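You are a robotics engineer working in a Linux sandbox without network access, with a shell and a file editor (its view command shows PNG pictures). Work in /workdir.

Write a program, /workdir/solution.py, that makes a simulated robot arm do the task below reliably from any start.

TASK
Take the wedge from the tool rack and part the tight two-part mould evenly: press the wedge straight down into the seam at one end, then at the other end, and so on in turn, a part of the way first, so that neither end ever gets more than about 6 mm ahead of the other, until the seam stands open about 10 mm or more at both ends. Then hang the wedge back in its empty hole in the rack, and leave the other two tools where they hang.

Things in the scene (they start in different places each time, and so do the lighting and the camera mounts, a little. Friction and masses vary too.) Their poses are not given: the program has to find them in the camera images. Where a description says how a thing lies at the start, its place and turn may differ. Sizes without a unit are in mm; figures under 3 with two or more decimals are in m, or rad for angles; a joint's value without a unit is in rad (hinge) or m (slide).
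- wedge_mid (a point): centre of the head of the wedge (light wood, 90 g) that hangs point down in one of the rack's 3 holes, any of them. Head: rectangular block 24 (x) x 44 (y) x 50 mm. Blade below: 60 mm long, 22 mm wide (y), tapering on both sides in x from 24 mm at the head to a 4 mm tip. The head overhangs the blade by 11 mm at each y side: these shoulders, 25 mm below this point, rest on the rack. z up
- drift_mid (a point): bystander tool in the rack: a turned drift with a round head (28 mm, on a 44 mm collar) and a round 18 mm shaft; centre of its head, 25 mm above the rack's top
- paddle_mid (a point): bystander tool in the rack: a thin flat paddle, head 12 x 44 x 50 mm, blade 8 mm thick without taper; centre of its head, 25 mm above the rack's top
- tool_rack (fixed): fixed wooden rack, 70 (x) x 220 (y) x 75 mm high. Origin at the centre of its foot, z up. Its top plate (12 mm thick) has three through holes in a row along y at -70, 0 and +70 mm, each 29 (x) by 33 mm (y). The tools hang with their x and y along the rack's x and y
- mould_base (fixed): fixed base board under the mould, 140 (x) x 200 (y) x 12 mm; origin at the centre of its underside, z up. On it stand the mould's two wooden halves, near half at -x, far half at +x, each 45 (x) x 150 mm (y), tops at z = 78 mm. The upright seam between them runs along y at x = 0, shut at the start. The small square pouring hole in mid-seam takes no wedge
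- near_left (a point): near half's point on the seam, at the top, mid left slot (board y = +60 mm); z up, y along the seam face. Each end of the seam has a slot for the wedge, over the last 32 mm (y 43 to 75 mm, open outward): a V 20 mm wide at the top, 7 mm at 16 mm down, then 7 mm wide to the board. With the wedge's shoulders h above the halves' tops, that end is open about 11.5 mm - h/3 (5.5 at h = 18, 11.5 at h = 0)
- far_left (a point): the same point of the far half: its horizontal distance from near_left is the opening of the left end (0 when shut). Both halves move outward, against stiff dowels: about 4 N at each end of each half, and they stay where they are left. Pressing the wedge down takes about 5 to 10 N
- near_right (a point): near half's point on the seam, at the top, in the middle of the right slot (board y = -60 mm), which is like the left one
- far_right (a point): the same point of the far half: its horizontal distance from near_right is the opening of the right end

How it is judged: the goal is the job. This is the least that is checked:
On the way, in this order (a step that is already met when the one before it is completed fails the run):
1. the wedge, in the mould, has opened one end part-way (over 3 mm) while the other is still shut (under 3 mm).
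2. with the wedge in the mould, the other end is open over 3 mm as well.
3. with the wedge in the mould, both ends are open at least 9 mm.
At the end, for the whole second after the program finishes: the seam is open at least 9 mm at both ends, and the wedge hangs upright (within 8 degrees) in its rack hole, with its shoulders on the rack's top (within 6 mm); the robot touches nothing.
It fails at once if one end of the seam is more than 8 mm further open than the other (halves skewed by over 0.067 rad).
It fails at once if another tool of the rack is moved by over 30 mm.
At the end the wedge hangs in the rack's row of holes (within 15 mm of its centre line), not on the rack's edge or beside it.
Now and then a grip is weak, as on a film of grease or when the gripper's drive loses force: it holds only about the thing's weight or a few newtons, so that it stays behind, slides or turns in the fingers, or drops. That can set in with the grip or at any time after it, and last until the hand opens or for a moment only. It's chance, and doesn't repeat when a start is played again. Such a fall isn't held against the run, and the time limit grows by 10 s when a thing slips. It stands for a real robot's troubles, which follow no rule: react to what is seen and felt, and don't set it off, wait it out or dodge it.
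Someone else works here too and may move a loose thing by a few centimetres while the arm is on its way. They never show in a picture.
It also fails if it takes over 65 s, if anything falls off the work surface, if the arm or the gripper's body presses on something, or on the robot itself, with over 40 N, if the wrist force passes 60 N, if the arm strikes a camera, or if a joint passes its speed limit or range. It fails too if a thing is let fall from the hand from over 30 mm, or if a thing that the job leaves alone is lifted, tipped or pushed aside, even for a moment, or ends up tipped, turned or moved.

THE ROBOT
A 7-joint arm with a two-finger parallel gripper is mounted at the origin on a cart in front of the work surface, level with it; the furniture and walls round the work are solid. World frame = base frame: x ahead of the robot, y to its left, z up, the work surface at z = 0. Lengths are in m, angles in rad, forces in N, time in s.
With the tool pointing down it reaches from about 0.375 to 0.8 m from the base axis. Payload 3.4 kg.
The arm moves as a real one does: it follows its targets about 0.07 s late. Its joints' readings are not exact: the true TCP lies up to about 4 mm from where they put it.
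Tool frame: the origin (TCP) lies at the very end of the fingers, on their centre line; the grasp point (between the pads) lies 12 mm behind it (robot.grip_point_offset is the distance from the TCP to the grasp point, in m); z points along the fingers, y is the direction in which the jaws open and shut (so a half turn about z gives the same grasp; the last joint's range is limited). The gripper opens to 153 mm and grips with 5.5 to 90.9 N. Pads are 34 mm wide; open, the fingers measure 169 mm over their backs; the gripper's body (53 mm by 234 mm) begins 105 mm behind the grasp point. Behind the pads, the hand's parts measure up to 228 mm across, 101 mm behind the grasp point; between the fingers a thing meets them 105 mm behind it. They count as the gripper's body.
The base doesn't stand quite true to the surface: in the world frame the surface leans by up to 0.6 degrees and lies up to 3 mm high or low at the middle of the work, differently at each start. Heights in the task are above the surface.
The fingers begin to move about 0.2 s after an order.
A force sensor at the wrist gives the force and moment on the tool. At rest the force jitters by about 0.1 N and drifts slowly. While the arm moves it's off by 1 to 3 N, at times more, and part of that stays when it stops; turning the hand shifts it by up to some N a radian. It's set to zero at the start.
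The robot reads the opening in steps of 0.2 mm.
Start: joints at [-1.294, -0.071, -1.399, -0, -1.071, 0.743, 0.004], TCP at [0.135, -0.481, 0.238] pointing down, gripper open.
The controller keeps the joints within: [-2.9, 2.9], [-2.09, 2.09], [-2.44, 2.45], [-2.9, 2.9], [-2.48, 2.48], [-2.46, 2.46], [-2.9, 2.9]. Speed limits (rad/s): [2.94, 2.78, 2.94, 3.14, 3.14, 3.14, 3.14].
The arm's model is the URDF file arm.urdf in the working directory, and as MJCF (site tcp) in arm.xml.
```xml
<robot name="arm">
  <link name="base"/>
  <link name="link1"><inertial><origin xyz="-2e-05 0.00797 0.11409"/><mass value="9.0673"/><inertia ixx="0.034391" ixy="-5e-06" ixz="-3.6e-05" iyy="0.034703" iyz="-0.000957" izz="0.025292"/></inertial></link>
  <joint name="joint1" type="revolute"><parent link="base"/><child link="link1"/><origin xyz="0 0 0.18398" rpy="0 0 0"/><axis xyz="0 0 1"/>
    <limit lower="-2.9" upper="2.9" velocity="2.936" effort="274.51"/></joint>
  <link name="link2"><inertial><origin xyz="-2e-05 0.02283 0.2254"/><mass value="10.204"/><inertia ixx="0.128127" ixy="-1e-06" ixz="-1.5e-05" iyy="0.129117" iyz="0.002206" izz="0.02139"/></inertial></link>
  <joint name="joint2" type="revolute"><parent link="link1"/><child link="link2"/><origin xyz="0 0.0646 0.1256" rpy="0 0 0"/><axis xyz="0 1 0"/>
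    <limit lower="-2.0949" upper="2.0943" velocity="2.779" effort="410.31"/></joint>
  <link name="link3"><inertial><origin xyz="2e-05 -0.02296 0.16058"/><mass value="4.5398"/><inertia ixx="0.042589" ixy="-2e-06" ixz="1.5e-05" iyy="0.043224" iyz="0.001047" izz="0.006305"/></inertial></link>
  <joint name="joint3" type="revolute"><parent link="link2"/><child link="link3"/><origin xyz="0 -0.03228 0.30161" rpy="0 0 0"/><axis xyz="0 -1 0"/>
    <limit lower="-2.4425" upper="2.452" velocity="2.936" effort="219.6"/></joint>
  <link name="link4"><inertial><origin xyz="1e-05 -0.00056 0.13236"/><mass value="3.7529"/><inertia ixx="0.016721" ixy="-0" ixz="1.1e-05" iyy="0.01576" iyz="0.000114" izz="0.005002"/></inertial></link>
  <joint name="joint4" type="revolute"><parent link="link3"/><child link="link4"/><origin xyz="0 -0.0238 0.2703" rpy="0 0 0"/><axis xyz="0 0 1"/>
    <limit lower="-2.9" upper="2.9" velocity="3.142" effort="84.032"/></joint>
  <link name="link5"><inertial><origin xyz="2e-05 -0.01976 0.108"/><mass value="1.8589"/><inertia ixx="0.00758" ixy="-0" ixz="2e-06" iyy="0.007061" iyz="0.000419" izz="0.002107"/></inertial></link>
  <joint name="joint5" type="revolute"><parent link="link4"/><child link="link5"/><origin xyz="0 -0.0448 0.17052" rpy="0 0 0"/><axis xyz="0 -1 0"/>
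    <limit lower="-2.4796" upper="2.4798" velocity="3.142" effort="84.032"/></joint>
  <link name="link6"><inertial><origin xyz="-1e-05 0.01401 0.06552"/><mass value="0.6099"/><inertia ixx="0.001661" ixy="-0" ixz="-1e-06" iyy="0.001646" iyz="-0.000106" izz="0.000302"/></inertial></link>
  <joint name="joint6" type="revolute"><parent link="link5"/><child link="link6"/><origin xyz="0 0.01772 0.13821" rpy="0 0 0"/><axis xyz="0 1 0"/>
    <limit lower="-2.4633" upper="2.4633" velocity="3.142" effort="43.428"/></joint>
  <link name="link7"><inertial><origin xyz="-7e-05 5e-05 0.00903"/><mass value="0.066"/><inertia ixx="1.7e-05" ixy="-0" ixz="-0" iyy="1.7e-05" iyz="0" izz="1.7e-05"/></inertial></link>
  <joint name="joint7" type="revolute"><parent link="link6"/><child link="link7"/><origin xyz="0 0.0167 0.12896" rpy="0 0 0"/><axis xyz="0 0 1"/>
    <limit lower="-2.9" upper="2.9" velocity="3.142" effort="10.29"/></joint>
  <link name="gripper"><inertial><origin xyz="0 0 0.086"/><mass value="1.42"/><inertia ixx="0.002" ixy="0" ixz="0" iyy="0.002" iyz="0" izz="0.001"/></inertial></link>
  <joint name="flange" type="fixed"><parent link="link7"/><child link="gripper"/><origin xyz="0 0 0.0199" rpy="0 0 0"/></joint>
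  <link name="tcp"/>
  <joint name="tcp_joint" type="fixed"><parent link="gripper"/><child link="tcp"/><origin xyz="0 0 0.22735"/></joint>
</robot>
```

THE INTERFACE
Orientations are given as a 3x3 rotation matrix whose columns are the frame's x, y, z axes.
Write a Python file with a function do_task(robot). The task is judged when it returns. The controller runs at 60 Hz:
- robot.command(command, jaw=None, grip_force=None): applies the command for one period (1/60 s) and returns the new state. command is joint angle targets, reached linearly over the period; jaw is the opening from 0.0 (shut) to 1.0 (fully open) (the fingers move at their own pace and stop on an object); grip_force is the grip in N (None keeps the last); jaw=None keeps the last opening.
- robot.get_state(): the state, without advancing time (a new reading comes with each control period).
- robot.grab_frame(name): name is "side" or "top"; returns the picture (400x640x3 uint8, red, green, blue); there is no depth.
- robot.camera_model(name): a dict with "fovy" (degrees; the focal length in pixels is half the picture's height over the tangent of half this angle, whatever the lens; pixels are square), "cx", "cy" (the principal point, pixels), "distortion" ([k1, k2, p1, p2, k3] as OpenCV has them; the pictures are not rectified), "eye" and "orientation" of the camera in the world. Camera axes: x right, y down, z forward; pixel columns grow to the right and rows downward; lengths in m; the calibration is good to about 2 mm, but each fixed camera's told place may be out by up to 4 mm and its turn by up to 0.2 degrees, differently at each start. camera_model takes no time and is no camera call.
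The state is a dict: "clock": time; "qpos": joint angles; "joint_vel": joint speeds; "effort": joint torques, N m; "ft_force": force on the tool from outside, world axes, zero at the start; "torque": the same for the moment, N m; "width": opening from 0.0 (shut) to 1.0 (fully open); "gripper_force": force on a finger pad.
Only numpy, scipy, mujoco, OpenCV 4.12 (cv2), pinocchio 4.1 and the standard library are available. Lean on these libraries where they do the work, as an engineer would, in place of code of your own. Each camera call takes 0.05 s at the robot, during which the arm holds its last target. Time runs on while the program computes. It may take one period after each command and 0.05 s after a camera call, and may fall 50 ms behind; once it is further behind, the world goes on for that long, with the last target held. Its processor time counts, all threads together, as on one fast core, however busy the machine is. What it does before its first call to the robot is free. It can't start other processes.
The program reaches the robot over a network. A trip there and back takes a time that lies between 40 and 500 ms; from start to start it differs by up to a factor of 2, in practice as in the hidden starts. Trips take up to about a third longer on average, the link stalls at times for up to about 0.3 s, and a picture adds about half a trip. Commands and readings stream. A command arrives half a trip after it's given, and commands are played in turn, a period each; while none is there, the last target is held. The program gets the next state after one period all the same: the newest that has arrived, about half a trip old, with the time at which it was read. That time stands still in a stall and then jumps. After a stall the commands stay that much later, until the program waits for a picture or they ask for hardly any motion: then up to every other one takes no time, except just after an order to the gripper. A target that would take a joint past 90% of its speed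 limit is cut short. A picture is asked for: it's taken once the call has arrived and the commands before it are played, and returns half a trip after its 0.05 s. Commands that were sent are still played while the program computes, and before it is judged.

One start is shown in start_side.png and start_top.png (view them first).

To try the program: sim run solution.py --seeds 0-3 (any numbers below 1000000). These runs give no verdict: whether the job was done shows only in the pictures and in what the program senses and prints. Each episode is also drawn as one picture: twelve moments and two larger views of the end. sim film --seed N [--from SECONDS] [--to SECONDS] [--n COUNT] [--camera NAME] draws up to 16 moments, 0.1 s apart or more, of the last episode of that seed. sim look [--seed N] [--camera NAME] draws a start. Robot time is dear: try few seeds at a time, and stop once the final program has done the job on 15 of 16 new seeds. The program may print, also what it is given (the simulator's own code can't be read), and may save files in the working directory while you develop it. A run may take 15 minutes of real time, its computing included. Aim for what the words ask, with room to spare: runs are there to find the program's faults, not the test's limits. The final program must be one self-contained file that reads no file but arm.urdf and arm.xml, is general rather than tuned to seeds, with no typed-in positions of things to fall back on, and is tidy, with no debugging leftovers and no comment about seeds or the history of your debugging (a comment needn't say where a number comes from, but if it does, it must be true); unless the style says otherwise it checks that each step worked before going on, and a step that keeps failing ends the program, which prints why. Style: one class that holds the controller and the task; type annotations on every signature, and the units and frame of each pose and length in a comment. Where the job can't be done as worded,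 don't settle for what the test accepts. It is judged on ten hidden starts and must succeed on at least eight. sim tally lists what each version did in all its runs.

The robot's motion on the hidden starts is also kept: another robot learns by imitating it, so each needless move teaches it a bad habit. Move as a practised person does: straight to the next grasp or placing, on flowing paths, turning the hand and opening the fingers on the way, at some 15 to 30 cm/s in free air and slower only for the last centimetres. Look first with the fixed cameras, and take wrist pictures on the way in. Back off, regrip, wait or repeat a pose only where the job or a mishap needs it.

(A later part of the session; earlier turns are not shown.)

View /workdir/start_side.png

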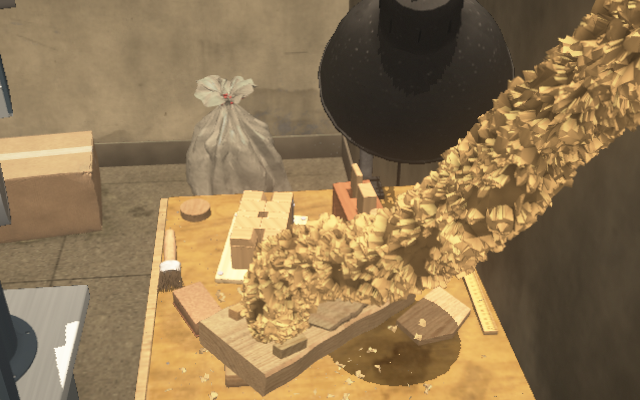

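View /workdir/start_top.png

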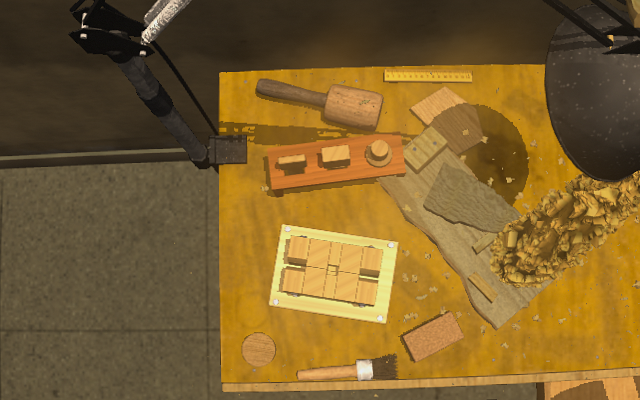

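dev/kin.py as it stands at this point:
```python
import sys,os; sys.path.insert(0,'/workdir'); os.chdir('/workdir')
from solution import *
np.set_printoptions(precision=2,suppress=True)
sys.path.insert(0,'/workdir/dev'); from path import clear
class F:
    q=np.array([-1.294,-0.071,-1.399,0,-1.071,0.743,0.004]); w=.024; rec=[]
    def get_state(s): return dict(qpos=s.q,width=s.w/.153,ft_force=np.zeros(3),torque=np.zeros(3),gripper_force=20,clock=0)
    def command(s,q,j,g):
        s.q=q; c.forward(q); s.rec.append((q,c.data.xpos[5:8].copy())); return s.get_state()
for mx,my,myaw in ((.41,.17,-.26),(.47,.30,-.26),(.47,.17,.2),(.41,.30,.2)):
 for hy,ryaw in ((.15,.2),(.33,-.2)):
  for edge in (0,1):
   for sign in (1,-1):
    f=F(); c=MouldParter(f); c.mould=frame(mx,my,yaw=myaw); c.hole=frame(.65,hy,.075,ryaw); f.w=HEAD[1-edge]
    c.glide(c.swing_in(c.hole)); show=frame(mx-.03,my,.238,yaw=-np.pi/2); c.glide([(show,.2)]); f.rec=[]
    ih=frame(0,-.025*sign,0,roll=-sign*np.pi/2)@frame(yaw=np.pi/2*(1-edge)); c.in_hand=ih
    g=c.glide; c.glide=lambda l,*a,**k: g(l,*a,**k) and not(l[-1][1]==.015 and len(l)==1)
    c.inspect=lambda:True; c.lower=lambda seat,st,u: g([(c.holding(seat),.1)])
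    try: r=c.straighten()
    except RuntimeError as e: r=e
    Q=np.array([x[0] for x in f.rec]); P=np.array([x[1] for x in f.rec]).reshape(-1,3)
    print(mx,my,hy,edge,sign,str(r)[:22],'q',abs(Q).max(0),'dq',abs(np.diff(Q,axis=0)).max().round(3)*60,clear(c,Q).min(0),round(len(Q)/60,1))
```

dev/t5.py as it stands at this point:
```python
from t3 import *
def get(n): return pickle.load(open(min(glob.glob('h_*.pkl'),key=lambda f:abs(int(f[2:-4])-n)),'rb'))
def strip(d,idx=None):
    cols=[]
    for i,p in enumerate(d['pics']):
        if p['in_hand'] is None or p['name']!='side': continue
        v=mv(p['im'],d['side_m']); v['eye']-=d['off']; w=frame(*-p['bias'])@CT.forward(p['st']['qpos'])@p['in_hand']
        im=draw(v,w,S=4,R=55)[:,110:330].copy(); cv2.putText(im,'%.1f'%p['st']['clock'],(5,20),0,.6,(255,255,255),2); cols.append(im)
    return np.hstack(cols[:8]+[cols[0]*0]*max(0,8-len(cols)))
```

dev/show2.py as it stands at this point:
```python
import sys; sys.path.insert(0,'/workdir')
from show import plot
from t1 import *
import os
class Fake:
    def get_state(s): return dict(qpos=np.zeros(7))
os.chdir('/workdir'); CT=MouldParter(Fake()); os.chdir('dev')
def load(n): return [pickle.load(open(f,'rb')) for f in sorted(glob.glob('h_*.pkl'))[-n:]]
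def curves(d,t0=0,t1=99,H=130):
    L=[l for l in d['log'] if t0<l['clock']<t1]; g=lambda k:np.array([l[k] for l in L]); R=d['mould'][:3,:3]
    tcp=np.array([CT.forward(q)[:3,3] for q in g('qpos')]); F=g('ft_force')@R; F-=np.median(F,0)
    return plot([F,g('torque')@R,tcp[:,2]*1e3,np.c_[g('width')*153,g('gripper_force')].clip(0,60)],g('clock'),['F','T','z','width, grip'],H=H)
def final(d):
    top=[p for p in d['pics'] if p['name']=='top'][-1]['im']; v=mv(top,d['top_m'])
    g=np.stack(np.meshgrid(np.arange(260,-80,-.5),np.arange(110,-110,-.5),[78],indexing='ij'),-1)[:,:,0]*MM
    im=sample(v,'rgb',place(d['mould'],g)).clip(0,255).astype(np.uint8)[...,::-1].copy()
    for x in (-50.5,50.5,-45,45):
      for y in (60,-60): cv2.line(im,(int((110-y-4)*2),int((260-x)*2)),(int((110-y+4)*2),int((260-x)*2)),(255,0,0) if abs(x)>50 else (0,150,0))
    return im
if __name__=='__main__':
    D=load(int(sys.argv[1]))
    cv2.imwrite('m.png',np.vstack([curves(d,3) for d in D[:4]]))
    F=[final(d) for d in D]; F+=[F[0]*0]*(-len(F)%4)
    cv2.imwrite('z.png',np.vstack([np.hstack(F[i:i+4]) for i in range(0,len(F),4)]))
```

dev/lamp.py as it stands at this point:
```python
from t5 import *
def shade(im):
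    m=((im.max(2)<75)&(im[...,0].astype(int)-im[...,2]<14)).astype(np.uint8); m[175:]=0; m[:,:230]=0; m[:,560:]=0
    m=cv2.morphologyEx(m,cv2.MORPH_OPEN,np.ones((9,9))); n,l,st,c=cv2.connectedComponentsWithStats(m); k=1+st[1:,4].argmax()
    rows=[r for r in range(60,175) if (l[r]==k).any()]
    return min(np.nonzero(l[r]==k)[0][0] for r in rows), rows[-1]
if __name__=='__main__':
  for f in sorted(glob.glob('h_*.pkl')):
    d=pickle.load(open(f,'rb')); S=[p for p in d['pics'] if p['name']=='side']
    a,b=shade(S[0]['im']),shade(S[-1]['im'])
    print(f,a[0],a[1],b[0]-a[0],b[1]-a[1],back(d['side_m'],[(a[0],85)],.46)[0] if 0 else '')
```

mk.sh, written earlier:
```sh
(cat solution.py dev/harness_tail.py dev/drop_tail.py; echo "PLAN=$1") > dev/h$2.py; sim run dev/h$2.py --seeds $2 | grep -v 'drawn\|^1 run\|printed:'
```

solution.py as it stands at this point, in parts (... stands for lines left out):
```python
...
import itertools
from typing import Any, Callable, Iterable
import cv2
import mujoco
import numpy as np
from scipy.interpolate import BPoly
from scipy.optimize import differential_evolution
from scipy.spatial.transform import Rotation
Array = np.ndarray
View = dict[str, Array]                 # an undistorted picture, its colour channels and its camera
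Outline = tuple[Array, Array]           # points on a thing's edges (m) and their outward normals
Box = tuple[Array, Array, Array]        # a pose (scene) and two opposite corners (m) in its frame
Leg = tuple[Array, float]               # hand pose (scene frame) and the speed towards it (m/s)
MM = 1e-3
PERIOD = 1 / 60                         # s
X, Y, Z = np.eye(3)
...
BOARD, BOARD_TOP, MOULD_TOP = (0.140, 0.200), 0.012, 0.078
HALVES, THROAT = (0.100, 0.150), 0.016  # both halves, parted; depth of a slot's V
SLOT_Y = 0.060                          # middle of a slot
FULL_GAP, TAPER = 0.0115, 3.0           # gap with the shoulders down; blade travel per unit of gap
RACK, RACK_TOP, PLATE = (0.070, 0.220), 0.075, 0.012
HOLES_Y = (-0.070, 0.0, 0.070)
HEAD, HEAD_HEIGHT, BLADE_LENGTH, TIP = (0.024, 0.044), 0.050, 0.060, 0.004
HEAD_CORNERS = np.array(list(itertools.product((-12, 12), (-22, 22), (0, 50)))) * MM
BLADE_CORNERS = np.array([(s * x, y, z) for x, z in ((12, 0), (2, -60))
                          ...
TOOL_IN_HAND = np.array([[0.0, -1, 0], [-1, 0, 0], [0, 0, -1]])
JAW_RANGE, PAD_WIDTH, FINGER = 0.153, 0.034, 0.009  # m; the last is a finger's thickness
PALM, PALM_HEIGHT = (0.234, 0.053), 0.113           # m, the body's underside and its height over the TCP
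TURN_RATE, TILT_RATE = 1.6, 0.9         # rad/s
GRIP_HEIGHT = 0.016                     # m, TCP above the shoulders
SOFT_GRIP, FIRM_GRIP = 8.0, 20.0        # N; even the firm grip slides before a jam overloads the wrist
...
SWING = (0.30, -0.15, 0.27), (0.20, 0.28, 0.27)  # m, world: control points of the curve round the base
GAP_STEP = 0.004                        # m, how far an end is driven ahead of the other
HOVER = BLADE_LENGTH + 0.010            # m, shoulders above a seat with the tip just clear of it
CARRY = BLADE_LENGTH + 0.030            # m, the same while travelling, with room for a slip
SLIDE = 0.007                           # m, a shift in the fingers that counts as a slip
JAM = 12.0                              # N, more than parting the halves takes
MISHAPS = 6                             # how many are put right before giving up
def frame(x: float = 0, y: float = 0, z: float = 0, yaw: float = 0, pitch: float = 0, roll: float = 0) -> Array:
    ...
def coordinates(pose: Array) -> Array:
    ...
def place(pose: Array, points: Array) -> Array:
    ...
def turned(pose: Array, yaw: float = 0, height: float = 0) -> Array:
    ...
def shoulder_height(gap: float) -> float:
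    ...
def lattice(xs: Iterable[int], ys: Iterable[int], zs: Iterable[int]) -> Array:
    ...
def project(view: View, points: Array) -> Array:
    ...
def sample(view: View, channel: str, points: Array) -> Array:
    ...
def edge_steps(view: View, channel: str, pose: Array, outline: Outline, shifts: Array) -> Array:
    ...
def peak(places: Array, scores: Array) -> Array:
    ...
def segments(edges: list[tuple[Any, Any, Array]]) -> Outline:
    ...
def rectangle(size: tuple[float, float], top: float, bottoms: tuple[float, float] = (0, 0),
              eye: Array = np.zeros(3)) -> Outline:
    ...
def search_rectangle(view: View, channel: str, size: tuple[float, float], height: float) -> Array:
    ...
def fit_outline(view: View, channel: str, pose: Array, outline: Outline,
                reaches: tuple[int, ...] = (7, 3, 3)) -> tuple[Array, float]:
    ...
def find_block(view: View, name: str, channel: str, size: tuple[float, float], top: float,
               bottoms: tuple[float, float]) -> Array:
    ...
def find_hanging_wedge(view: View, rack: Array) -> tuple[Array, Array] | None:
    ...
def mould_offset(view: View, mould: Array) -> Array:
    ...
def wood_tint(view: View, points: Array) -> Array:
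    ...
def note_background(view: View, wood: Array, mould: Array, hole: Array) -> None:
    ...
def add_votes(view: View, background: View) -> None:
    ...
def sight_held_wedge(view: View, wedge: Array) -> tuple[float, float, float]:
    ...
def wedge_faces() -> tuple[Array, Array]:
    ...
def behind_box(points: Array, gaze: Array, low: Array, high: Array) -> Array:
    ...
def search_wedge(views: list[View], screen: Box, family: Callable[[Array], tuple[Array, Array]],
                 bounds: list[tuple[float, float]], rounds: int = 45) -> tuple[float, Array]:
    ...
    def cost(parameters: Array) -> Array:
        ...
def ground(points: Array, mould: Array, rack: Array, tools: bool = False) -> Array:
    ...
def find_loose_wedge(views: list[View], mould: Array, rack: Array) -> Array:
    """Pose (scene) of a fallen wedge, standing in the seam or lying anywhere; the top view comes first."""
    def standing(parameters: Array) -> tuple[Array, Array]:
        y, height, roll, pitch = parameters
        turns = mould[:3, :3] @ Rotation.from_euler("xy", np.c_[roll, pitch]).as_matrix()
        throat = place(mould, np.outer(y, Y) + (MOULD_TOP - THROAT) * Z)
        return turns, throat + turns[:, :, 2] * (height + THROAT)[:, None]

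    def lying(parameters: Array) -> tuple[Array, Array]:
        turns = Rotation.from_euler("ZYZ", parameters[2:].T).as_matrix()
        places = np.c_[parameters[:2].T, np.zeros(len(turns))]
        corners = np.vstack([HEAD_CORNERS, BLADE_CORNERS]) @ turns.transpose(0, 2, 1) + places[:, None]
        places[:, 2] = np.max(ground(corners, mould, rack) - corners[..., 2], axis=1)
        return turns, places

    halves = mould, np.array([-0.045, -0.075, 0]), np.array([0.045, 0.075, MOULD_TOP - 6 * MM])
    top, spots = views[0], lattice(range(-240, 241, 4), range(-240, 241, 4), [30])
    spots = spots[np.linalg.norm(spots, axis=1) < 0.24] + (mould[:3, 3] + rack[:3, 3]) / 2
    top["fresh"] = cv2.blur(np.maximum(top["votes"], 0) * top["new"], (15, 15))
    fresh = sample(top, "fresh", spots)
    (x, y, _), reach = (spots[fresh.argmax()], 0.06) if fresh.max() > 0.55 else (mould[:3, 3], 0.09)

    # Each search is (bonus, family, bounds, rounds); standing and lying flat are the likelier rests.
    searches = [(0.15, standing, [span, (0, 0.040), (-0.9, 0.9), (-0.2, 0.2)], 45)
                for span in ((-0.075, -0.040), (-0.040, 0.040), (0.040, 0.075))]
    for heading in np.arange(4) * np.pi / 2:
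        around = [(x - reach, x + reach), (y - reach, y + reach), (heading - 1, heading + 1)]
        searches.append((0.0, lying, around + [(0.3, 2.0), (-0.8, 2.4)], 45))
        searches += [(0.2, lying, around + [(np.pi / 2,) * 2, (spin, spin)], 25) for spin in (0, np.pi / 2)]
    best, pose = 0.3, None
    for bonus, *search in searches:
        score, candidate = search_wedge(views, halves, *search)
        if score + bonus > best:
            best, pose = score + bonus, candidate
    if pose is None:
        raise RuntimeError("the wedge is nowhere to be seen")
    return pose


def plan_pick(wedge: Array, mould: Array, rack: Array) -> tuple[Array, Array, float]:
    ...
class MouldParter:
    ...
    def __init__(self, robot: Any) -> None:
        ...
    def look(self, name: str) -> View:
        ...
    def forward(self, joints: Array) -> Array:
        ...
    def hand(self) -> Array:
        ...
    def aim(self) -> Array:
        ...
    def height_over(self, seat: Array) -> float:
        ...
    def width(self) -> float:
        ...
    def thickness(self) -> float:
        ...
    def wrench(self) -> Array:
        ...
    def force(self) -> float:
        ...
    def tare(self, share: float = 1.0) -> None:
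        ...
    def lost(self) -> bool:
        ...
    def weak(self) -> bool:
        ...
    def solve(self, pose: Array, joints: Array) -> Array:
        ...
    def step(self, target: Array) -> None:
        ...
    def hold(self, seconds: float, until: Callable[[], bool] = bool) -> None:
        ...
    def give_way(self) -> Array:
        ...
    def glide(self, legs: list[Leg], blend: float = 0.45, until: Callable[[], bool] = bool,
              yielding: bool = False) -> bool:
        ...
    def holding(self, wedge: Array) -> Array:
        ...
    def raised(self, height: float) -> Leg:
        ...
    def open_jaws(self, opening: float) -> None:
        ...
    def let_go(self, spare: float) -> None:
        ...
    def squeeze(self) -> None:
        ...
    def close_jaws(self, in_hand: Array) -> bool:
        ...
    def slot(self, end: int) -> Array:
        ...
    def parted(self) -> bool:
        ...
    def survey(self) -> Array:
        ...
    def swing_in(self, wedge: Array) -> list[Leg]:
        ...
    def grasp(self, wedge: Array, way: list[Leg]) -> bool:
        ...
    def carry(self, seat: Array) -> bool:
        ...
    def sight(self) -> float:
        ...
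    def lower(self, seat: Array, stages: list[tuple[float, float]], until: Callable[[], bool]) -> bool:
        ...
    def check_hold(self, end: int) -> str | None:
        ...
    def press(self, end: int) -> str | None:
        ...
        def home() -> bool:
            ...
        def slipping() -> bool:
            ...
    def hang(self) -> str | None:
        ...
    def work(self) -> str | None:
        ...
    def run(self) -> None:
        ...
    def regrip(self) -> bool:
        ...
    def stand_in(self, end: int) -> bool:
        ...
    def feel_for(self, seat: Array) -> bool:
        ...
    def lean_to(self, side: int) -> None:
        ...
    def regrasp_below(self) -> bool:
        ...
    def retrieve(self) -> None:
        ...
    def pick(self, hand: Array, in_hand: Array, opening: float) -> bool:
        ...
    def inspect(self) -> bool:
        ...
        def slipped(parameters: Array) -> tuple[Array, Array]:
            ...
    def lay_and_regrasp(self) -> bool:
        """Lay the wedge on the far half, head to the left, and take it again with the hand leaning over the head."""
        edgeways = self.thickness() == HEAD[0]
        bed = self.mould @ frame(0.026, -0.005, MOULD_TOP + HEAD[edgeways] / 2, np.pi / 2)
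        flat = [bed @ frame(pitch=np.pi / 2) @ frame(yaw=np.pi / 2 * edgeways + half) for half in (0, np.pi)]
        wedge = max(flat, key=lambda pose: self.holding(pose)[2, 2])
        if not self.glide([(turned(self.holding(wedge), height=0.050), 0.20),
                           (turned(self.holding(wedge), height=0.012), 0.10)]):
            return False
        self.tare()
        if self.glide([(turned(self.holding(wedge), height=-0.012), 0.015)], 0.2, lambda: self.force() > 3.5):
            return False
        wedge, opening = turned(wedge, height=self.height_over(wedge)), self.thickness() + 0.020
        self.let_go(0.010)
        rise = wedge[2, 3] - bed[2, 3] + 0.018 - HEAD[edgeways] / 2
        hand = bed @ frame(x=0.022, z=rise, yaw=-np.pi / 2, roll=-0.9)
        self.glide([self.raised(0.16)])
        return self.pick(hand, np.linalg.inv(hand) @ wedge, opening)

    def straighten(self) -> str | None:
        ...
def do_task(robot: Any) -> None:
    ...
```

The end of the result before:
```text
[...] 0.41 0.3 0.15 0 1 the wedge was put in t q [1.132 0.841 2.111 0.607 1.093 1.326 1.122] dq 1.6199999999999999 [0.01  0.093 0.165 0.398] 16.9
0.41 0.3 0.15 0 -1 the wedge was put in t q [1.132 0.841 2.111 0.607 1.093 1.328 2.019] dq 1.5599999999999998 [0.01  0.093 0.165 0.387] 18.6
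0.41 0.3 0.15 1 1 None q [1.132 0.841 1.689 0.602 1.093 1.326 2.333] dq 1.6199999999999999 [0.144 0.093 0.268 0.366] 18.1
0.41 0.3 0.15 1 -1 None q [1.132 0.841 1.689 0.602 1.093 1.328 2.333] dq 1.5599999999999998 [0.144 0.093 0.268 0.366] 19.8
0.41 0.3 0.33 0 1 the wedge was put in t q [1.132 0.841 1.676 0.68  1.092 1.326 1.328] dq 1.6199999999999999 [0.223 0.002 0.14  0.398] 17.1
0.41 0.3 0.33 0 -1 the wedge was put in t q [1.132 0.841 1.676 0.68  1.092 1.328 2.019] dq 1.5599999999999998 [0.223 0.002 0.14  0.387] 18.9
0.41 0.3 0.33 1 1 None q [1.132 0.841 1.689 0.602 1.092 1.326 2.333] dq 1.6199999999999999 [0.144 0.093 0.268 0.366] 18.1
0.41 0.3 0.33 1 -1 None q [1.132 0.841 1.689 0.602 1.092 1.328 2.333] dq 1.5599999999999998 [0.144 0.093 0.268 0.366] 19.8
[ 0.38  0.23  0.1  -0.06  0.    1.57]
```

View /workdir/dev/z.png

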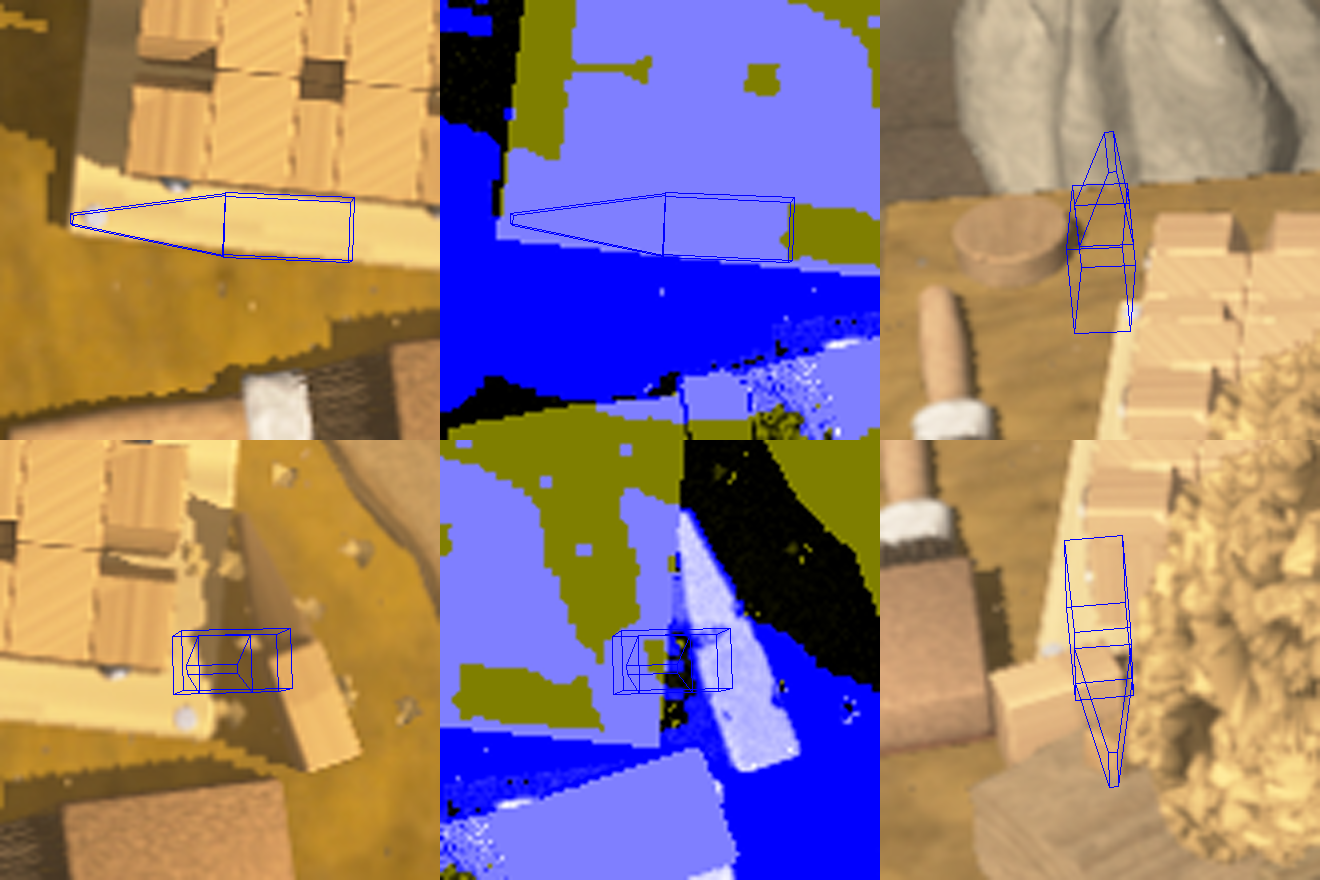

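```bash
cd /workdir; python - <<'E'
s=open('solution.py').read()
def rep(a,b):
    global s
    assert s.count(a)==1,(a,s.count(a)); s=s.replace(a,b)
rep('''cv2.blur(np.maximum(top["votes"], 0) * top["new"], (15, 15))''','''cv2.blur((top["votes"] > 0.2) * top["new"], (11, 11))''')
rep("fresh.max() > 0.55","fresh.max() > 0.9")
rep('''self.mould @ frame(0.026, -0.005, MOULD_TOP + HEAD[edgeways] / 2, np.pi / 2)''','''frame(*place(self.mould, np.array([0.030, 0.005, MOULD_TOP + HEAD[edgeways] / 2])), yaw=1.9)''')
open('solution.py','w').write(s)
E
python dev/kin.py | awk '{print $1,$2,$3,$4,$5,$(NF-5),$(NF-4),$(NF-3),$(NF-2),$(NF-1),$NF}' | sed -n '1~3p'; cd dev;  OMP_NUM_THREADS=1 python - <<'E'
from t5 import *
import warnings; warnings.simplefilter('ignore')
cols=[]
for f in sorted(glob.glob('h_*.pkl')):
    d=pickle.load(open(f,'rb')); P=d['pics']
    idx=[i for i,p in enumerate(P[:-1]) if p['name']=='top' and P[i+1]['name']=='side' and p['in_hand'] is None][1:2]
    for i in idx:
        E,V=views(d,i,i+1)
        if find_hanging_wedge(V[0],d['rack']) is not None: continue
        try: w=find_loose_wedge(V,d['mould'],d['rack'])
        except RuntimeError as e: print(f,e); continue
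        print(f,coordinates(w),V[0]['fresh'].max()); cols.append(draw(V[0],w,S=3))
cols+=[cols[0]*0]*(-len(cols)%5)
cv2.imwrite('z.png',np.vstack([np.hstack([cv2.resize(c,(330,330)) for c in cols[i:i+5]]) for i in range(0,len(cols),5)]))
E
```

View /workdir/dev/z.png

```text
0.41 0.17 0.15 0 1 1.6199999999999999 [0.01 0.145 0.166 0.346] 17.1
0.41 0.17 0.15 1 -1 1.6199999999999999 [0.031 0.145 0.261 0.291] 20.1
0.41 0.17 0.33 1 1 1.6199999999999999 [0.031 0.145 0.261 0.291] 18.6
0.47 0.3 0.15 0 -1 1.5599999999999998 [0.01 0.047 0.153 0.439] 18.6
0.47 0.3 0.33 0 1 1.6199999999999999 [0.208 0.001 0.136 0.452] 17.3
0.47 0.3 0.33 1 -1 1.5599999999999998 [0.139 0.047 0.198 0.399] 20.1
0.47 0.17 0.15 1 1 1.5599999999999998 [0. 0.088 0.208 0.376] 18.3
0.47 0.17 0.33 0 -1 [0.081 0.002 0.137 0.39 ] 18.9
0.41 0.3 0.15 0 1 1.6199999999999999 [0.01 0.104 0.164 0.398] 17.1
0.41 0.3 0.15 1 -1 1.6199999999999999 [0.144 0.105 0.268 0.366] 19.8
0.41 0.3 0.33 1 1 1.6199999999999999 [0.144 0.105 0.268 0.366] 18.3
h_1799224328839.pkl [ 0.52  0.21  0.01 -1.47  1.57  0.  ] 1.0
h_1799224334336.pkl [ 0.45  0.37  0.08 -0.12 -0.01 -0.73] 1.0
h_1799224339728.pkl [0.47 0.14 0.1  0.18 0.03 0.19] 0.7107438
h_1799224346532.pkl [ 0.45  0.36  0.09  0.05  0.02 -0.34] 0.9586777
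h_1799224351671.pkl [0.58 0.14 0.06 0.43 0.12 0.57] 1.0
h_1799224952067.pkl [0.52 0.18 0.02 0.28 0.   1.57] 1.0
h_1799224971570.pkl the wedge is nowhere to be seen
h_1799225010977.pkl [0.59 0.15 0.06 0.29 0.12 0.6 ] 1.0
h_1799225372431.pkl [ 0.44  0.18  0.12 -0.12 -0.05 -0.05] 1.0
h_1799225388101.pkl [ 0.45  0.22  0.1  -0.22  0.    0.07] 0.05785124
h_1799225406159.pkl [ 0.45  0.26  0.12 -4.15  0.93  2.23] 0.40495867
h_1799226142620.pkl [ 0.39  0.06  0.02 -1.3   0.    1.57] 1.0
```

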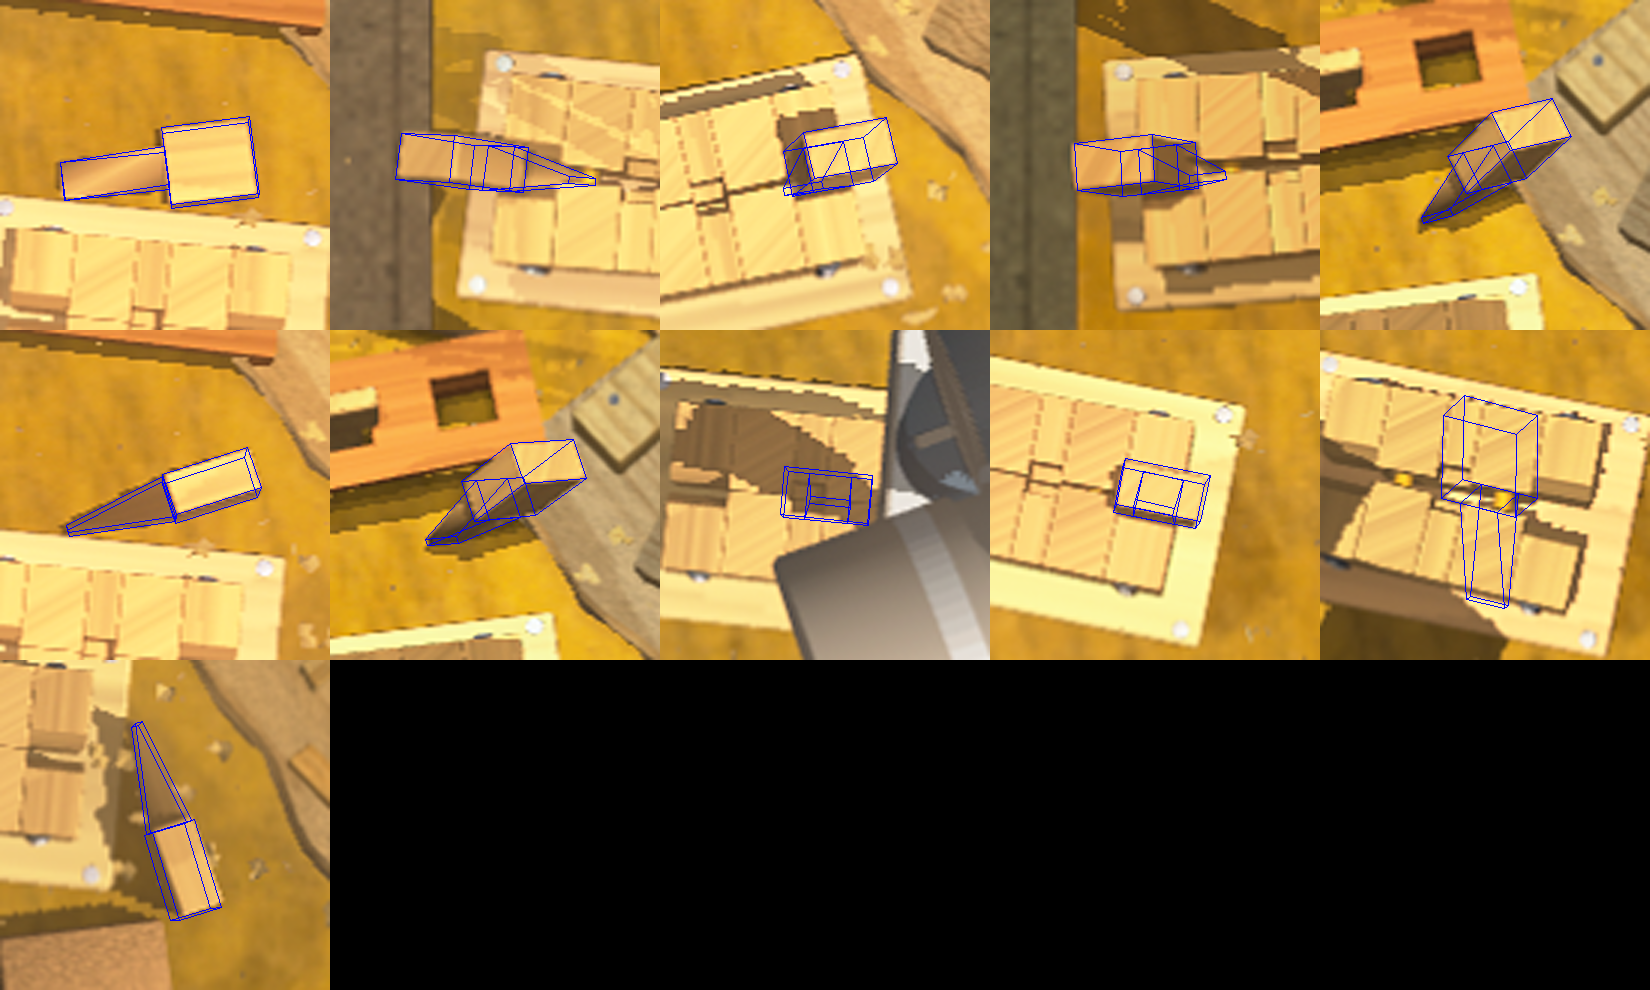

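```bash
cd /workdir; (sh dev/mk.sh "('drop',2,.15)" 13 > dev/o1 & sh dev/mk.sh "('drop',0,.47)" 10 > dev/o2 & sh dev/mk.sh "('drop',4,.55)" 21 >dev/o3 & sh dev/mk.sh "('slide',1,.5)" 20 > dev/o4; wait); cat dev/o[1-4]; cd dev; python show2.py 4; python lamp.py | tail -4
```

View /workdir/dev/z.png

```text
seed 13: ran (59.93 s, 2.82 s of it while the program computed)
  peaks (forces smoothed over 0.04 s; joint_speed as a share of its limit): {'wrist_N': 11.72, 'joint_speed': 0.49}
    fault drop 2 0.15
        sight 0.0 [  0.   0. -17.   0.] 7.7
    Right end pressed to 4.0 mm.
        sight 0.0 [  0.   0. -17.   0.] 10.8
    Left end pressed to 8.0 mm.
    At 13.4 s the wedge slipped or caught on the way to a slot.
        regrasp_below False [  0.   0. -17.   0.] 13.4
        pick True [ -0. -13. -11.  32.] 22.1
        retrieve None [ -0. -13. -11.  32.] 22.8
        inspect True [ -0.  -9. -11.  31.] 25.0
        feel_for True [ -0.  -9. -11.  31.] 28.9
        regrip True [ -0.  -0. -16.   0.] 32.0
        stand_in True [ -0.  -0. -16.   0.] 32.0
        inspect True [ -0.  -6. -17.  -9.] 34.3
        sight 0.0 [ -0.  -6. -19.  -9.] 36.2
        feel_for True [ -0.  -6. -19.  -9.] 37.7
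    Left end pressed to 8.0 mm.
        sight 0.0 [ -0.  -6. -19.  -9.] 41.0
        feel_for True [ -0.  -6. -19.  -9.] 42.9
    Right end pressed to 11.5 mm, shoulder felt.
        sight 0.0 [ -0.  -6. -16.  -9.] 46.7
        feel_for True [ -0.  -6. -16.  -9.] 48.7
    Left end pressed to 11.5 mm, shoulder felt.
        feel_for True [ -0.  -6. -17.  -9.] 54.0
        hang None None 56.3
    Done: the mould is parted and the wedge hangs in the rack.
    end 56.3
    saved 1799226616736
seed 10: stopped at 65.00 s: out of time (65.0 s, 2.67 s of it while the program computed)
  peaks (forces smoothed over 0.04 s; joint_speed as a share of its limit): {'wrist_N': 13.12, 'joint_speed': 0.58}
    fault drop 0 0.47
    At 8.1 s the wedge slipped or caught on the way to a slot.
        regrasp_below False [  0.   0. -16.   0.] 8.1
        pick True [ -0.  25.  10. -90.] 17.8
        retrieve None [ -0.  25.  10. -90.] 18.5
        inspect True [ -0.  24.  10. -90.] 21.4
        pick True [  0. -17. -10.  38.] 31.6
        lay_and_regrasp True [  0. -17. -10.  38.] 31.6
        feel_for True [  0. -17. -10.  38.] 38.0
        regrip True [ -0.   0. -16.  -0.] 41.0
        stand_in True [ -0.   0. -16.  -0.] 41.0
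        inspect True [ -0.   2. -19.   0.] 43.2
        sight 0.0 [ -0.   2. -22.   0.] 45.0
        feel_for True [ -0.   2. -22.   0.] 46.2
    Right end pressed to 4.0 mm.
        sight 0.0 [ -0.   2. -22.   0.] 49.0
        feel_for True [ -0.   2. -22.   0.] 50.5
    Left end pressed to 8.0 mm.
        sight 0.0 [ -0.   2. -22.   0.] 53.7
        feel_for True [ -0.   2. -22.   0.] 55.7
    Right end pressed to 11.5 mm, shoulder felt.
        sight 0.0 [ -0.   2. -21.   0.] 59.3
        feel_for True [ -0.   2. -21.   0.] 61.3
    Left end pressed to 11.5 mm, shoulder felt.
seed 21: ran (29.04 s, 2.52 s of it while the program computed)
  peaks (forces smoothed over 0.04 s; joint_speed as a share of its limit): {'wrist_N': 13.81, 'joint_speed': 0.41}
    fault drop 4 0.55
        sight 0.0 [  0.   0. -17.   0.] 7.7
    Right end pressed to 4.0 mm.
        sight 0.0 [  0.   0. -17.   0.] 10.8
    Left end pressed to 8.0 mm.
        sight 0.0 [  0.   0. -17.   0.] 14.2
    Right end pressed to 11.5 mm, shoulder felt.
        sight 0.0 [  0.   0. -17.   0.] 18.2
    Left end pressed to 11.5 mm, shoulder felt.
        hang the wedge slipped or caught on the way to the rack [  0.   0. -16.   0.] 21.9
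    At 21.9 s the wedge slipped or caught on the way to the rack.
        regrasp_below False [  0.   0. -16.   0.] 21.9
    Stopped the wedge lies where the fingers cannot get at it
    end 26.725
    saved 1799226597376
seed 20: ran (56.27 s, 0.47 s of it while the program computed)
  peaks (forces smoothed over 0.04 s; joint_speed as a share of its limit): {'wrist_N': 40.29, 'joint_speed': 0.56}
    fault slide 1 0.5
        sight 0.0 [  0.   0. -16.   0.] 8.1
    Right end pressed to 4.0 mm.
    At 10.7 s the wedge slipped or caught on the way to a slot.
        inspect True [ -0.  -0. -42.   7.] 12.5
        feel_for True [ -0.  -0. -42.   7.] 15.7
        regrip True [  0.   0. -16.  -0.] 18.4
        stand_in True [  0.   0. -16.  -0.] 18.4
        inspect True [ -0.   0. -24.   1.] 20.6
        sight 0.0 [ -0.   0. -25.   1.] 22.4
        feel_for True [ -0.   0. -25.   1.] 23.6
    Right end pressed to 4.0 mm.
        sight 0.0 [ -0.   0. -25.   1.] 26.5
        feel_for True [ -0.  -7. -25.   1.] 31.8
    Left end pressed to 8.0 mm.
        sight 0.0 [ -0.  -7. -25.   1.] 35.2
        feel_for True [ -0.  -7. -25.   1.] 37.1
    Right end pressed to 11.5 mm.
        sight 0.0 [ -0.  -7. -25.   1.] 41.1
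        feel_for True [ -0.  -7. -25.   1.] 43.1
    Left end pressed to 11.5 mm.
        sight 0.0 [ -0.  -7. -25.   1.] 46.2
        feel_for True [ -0.  -7. -25.   1.] 49.7
        hang None None 52.3
    Done: the mould is parted and the wedge hangs in the rack.
    end 52.325
    saved 1799226610940
h_1799226152929.pkl 301 163 -1 0 
h_1799226597342.pkl 310 168 0 1 
h_1799226610872.pkl 251 165 0 1 
h_1799226616664.pkl 287 160 0 0
```

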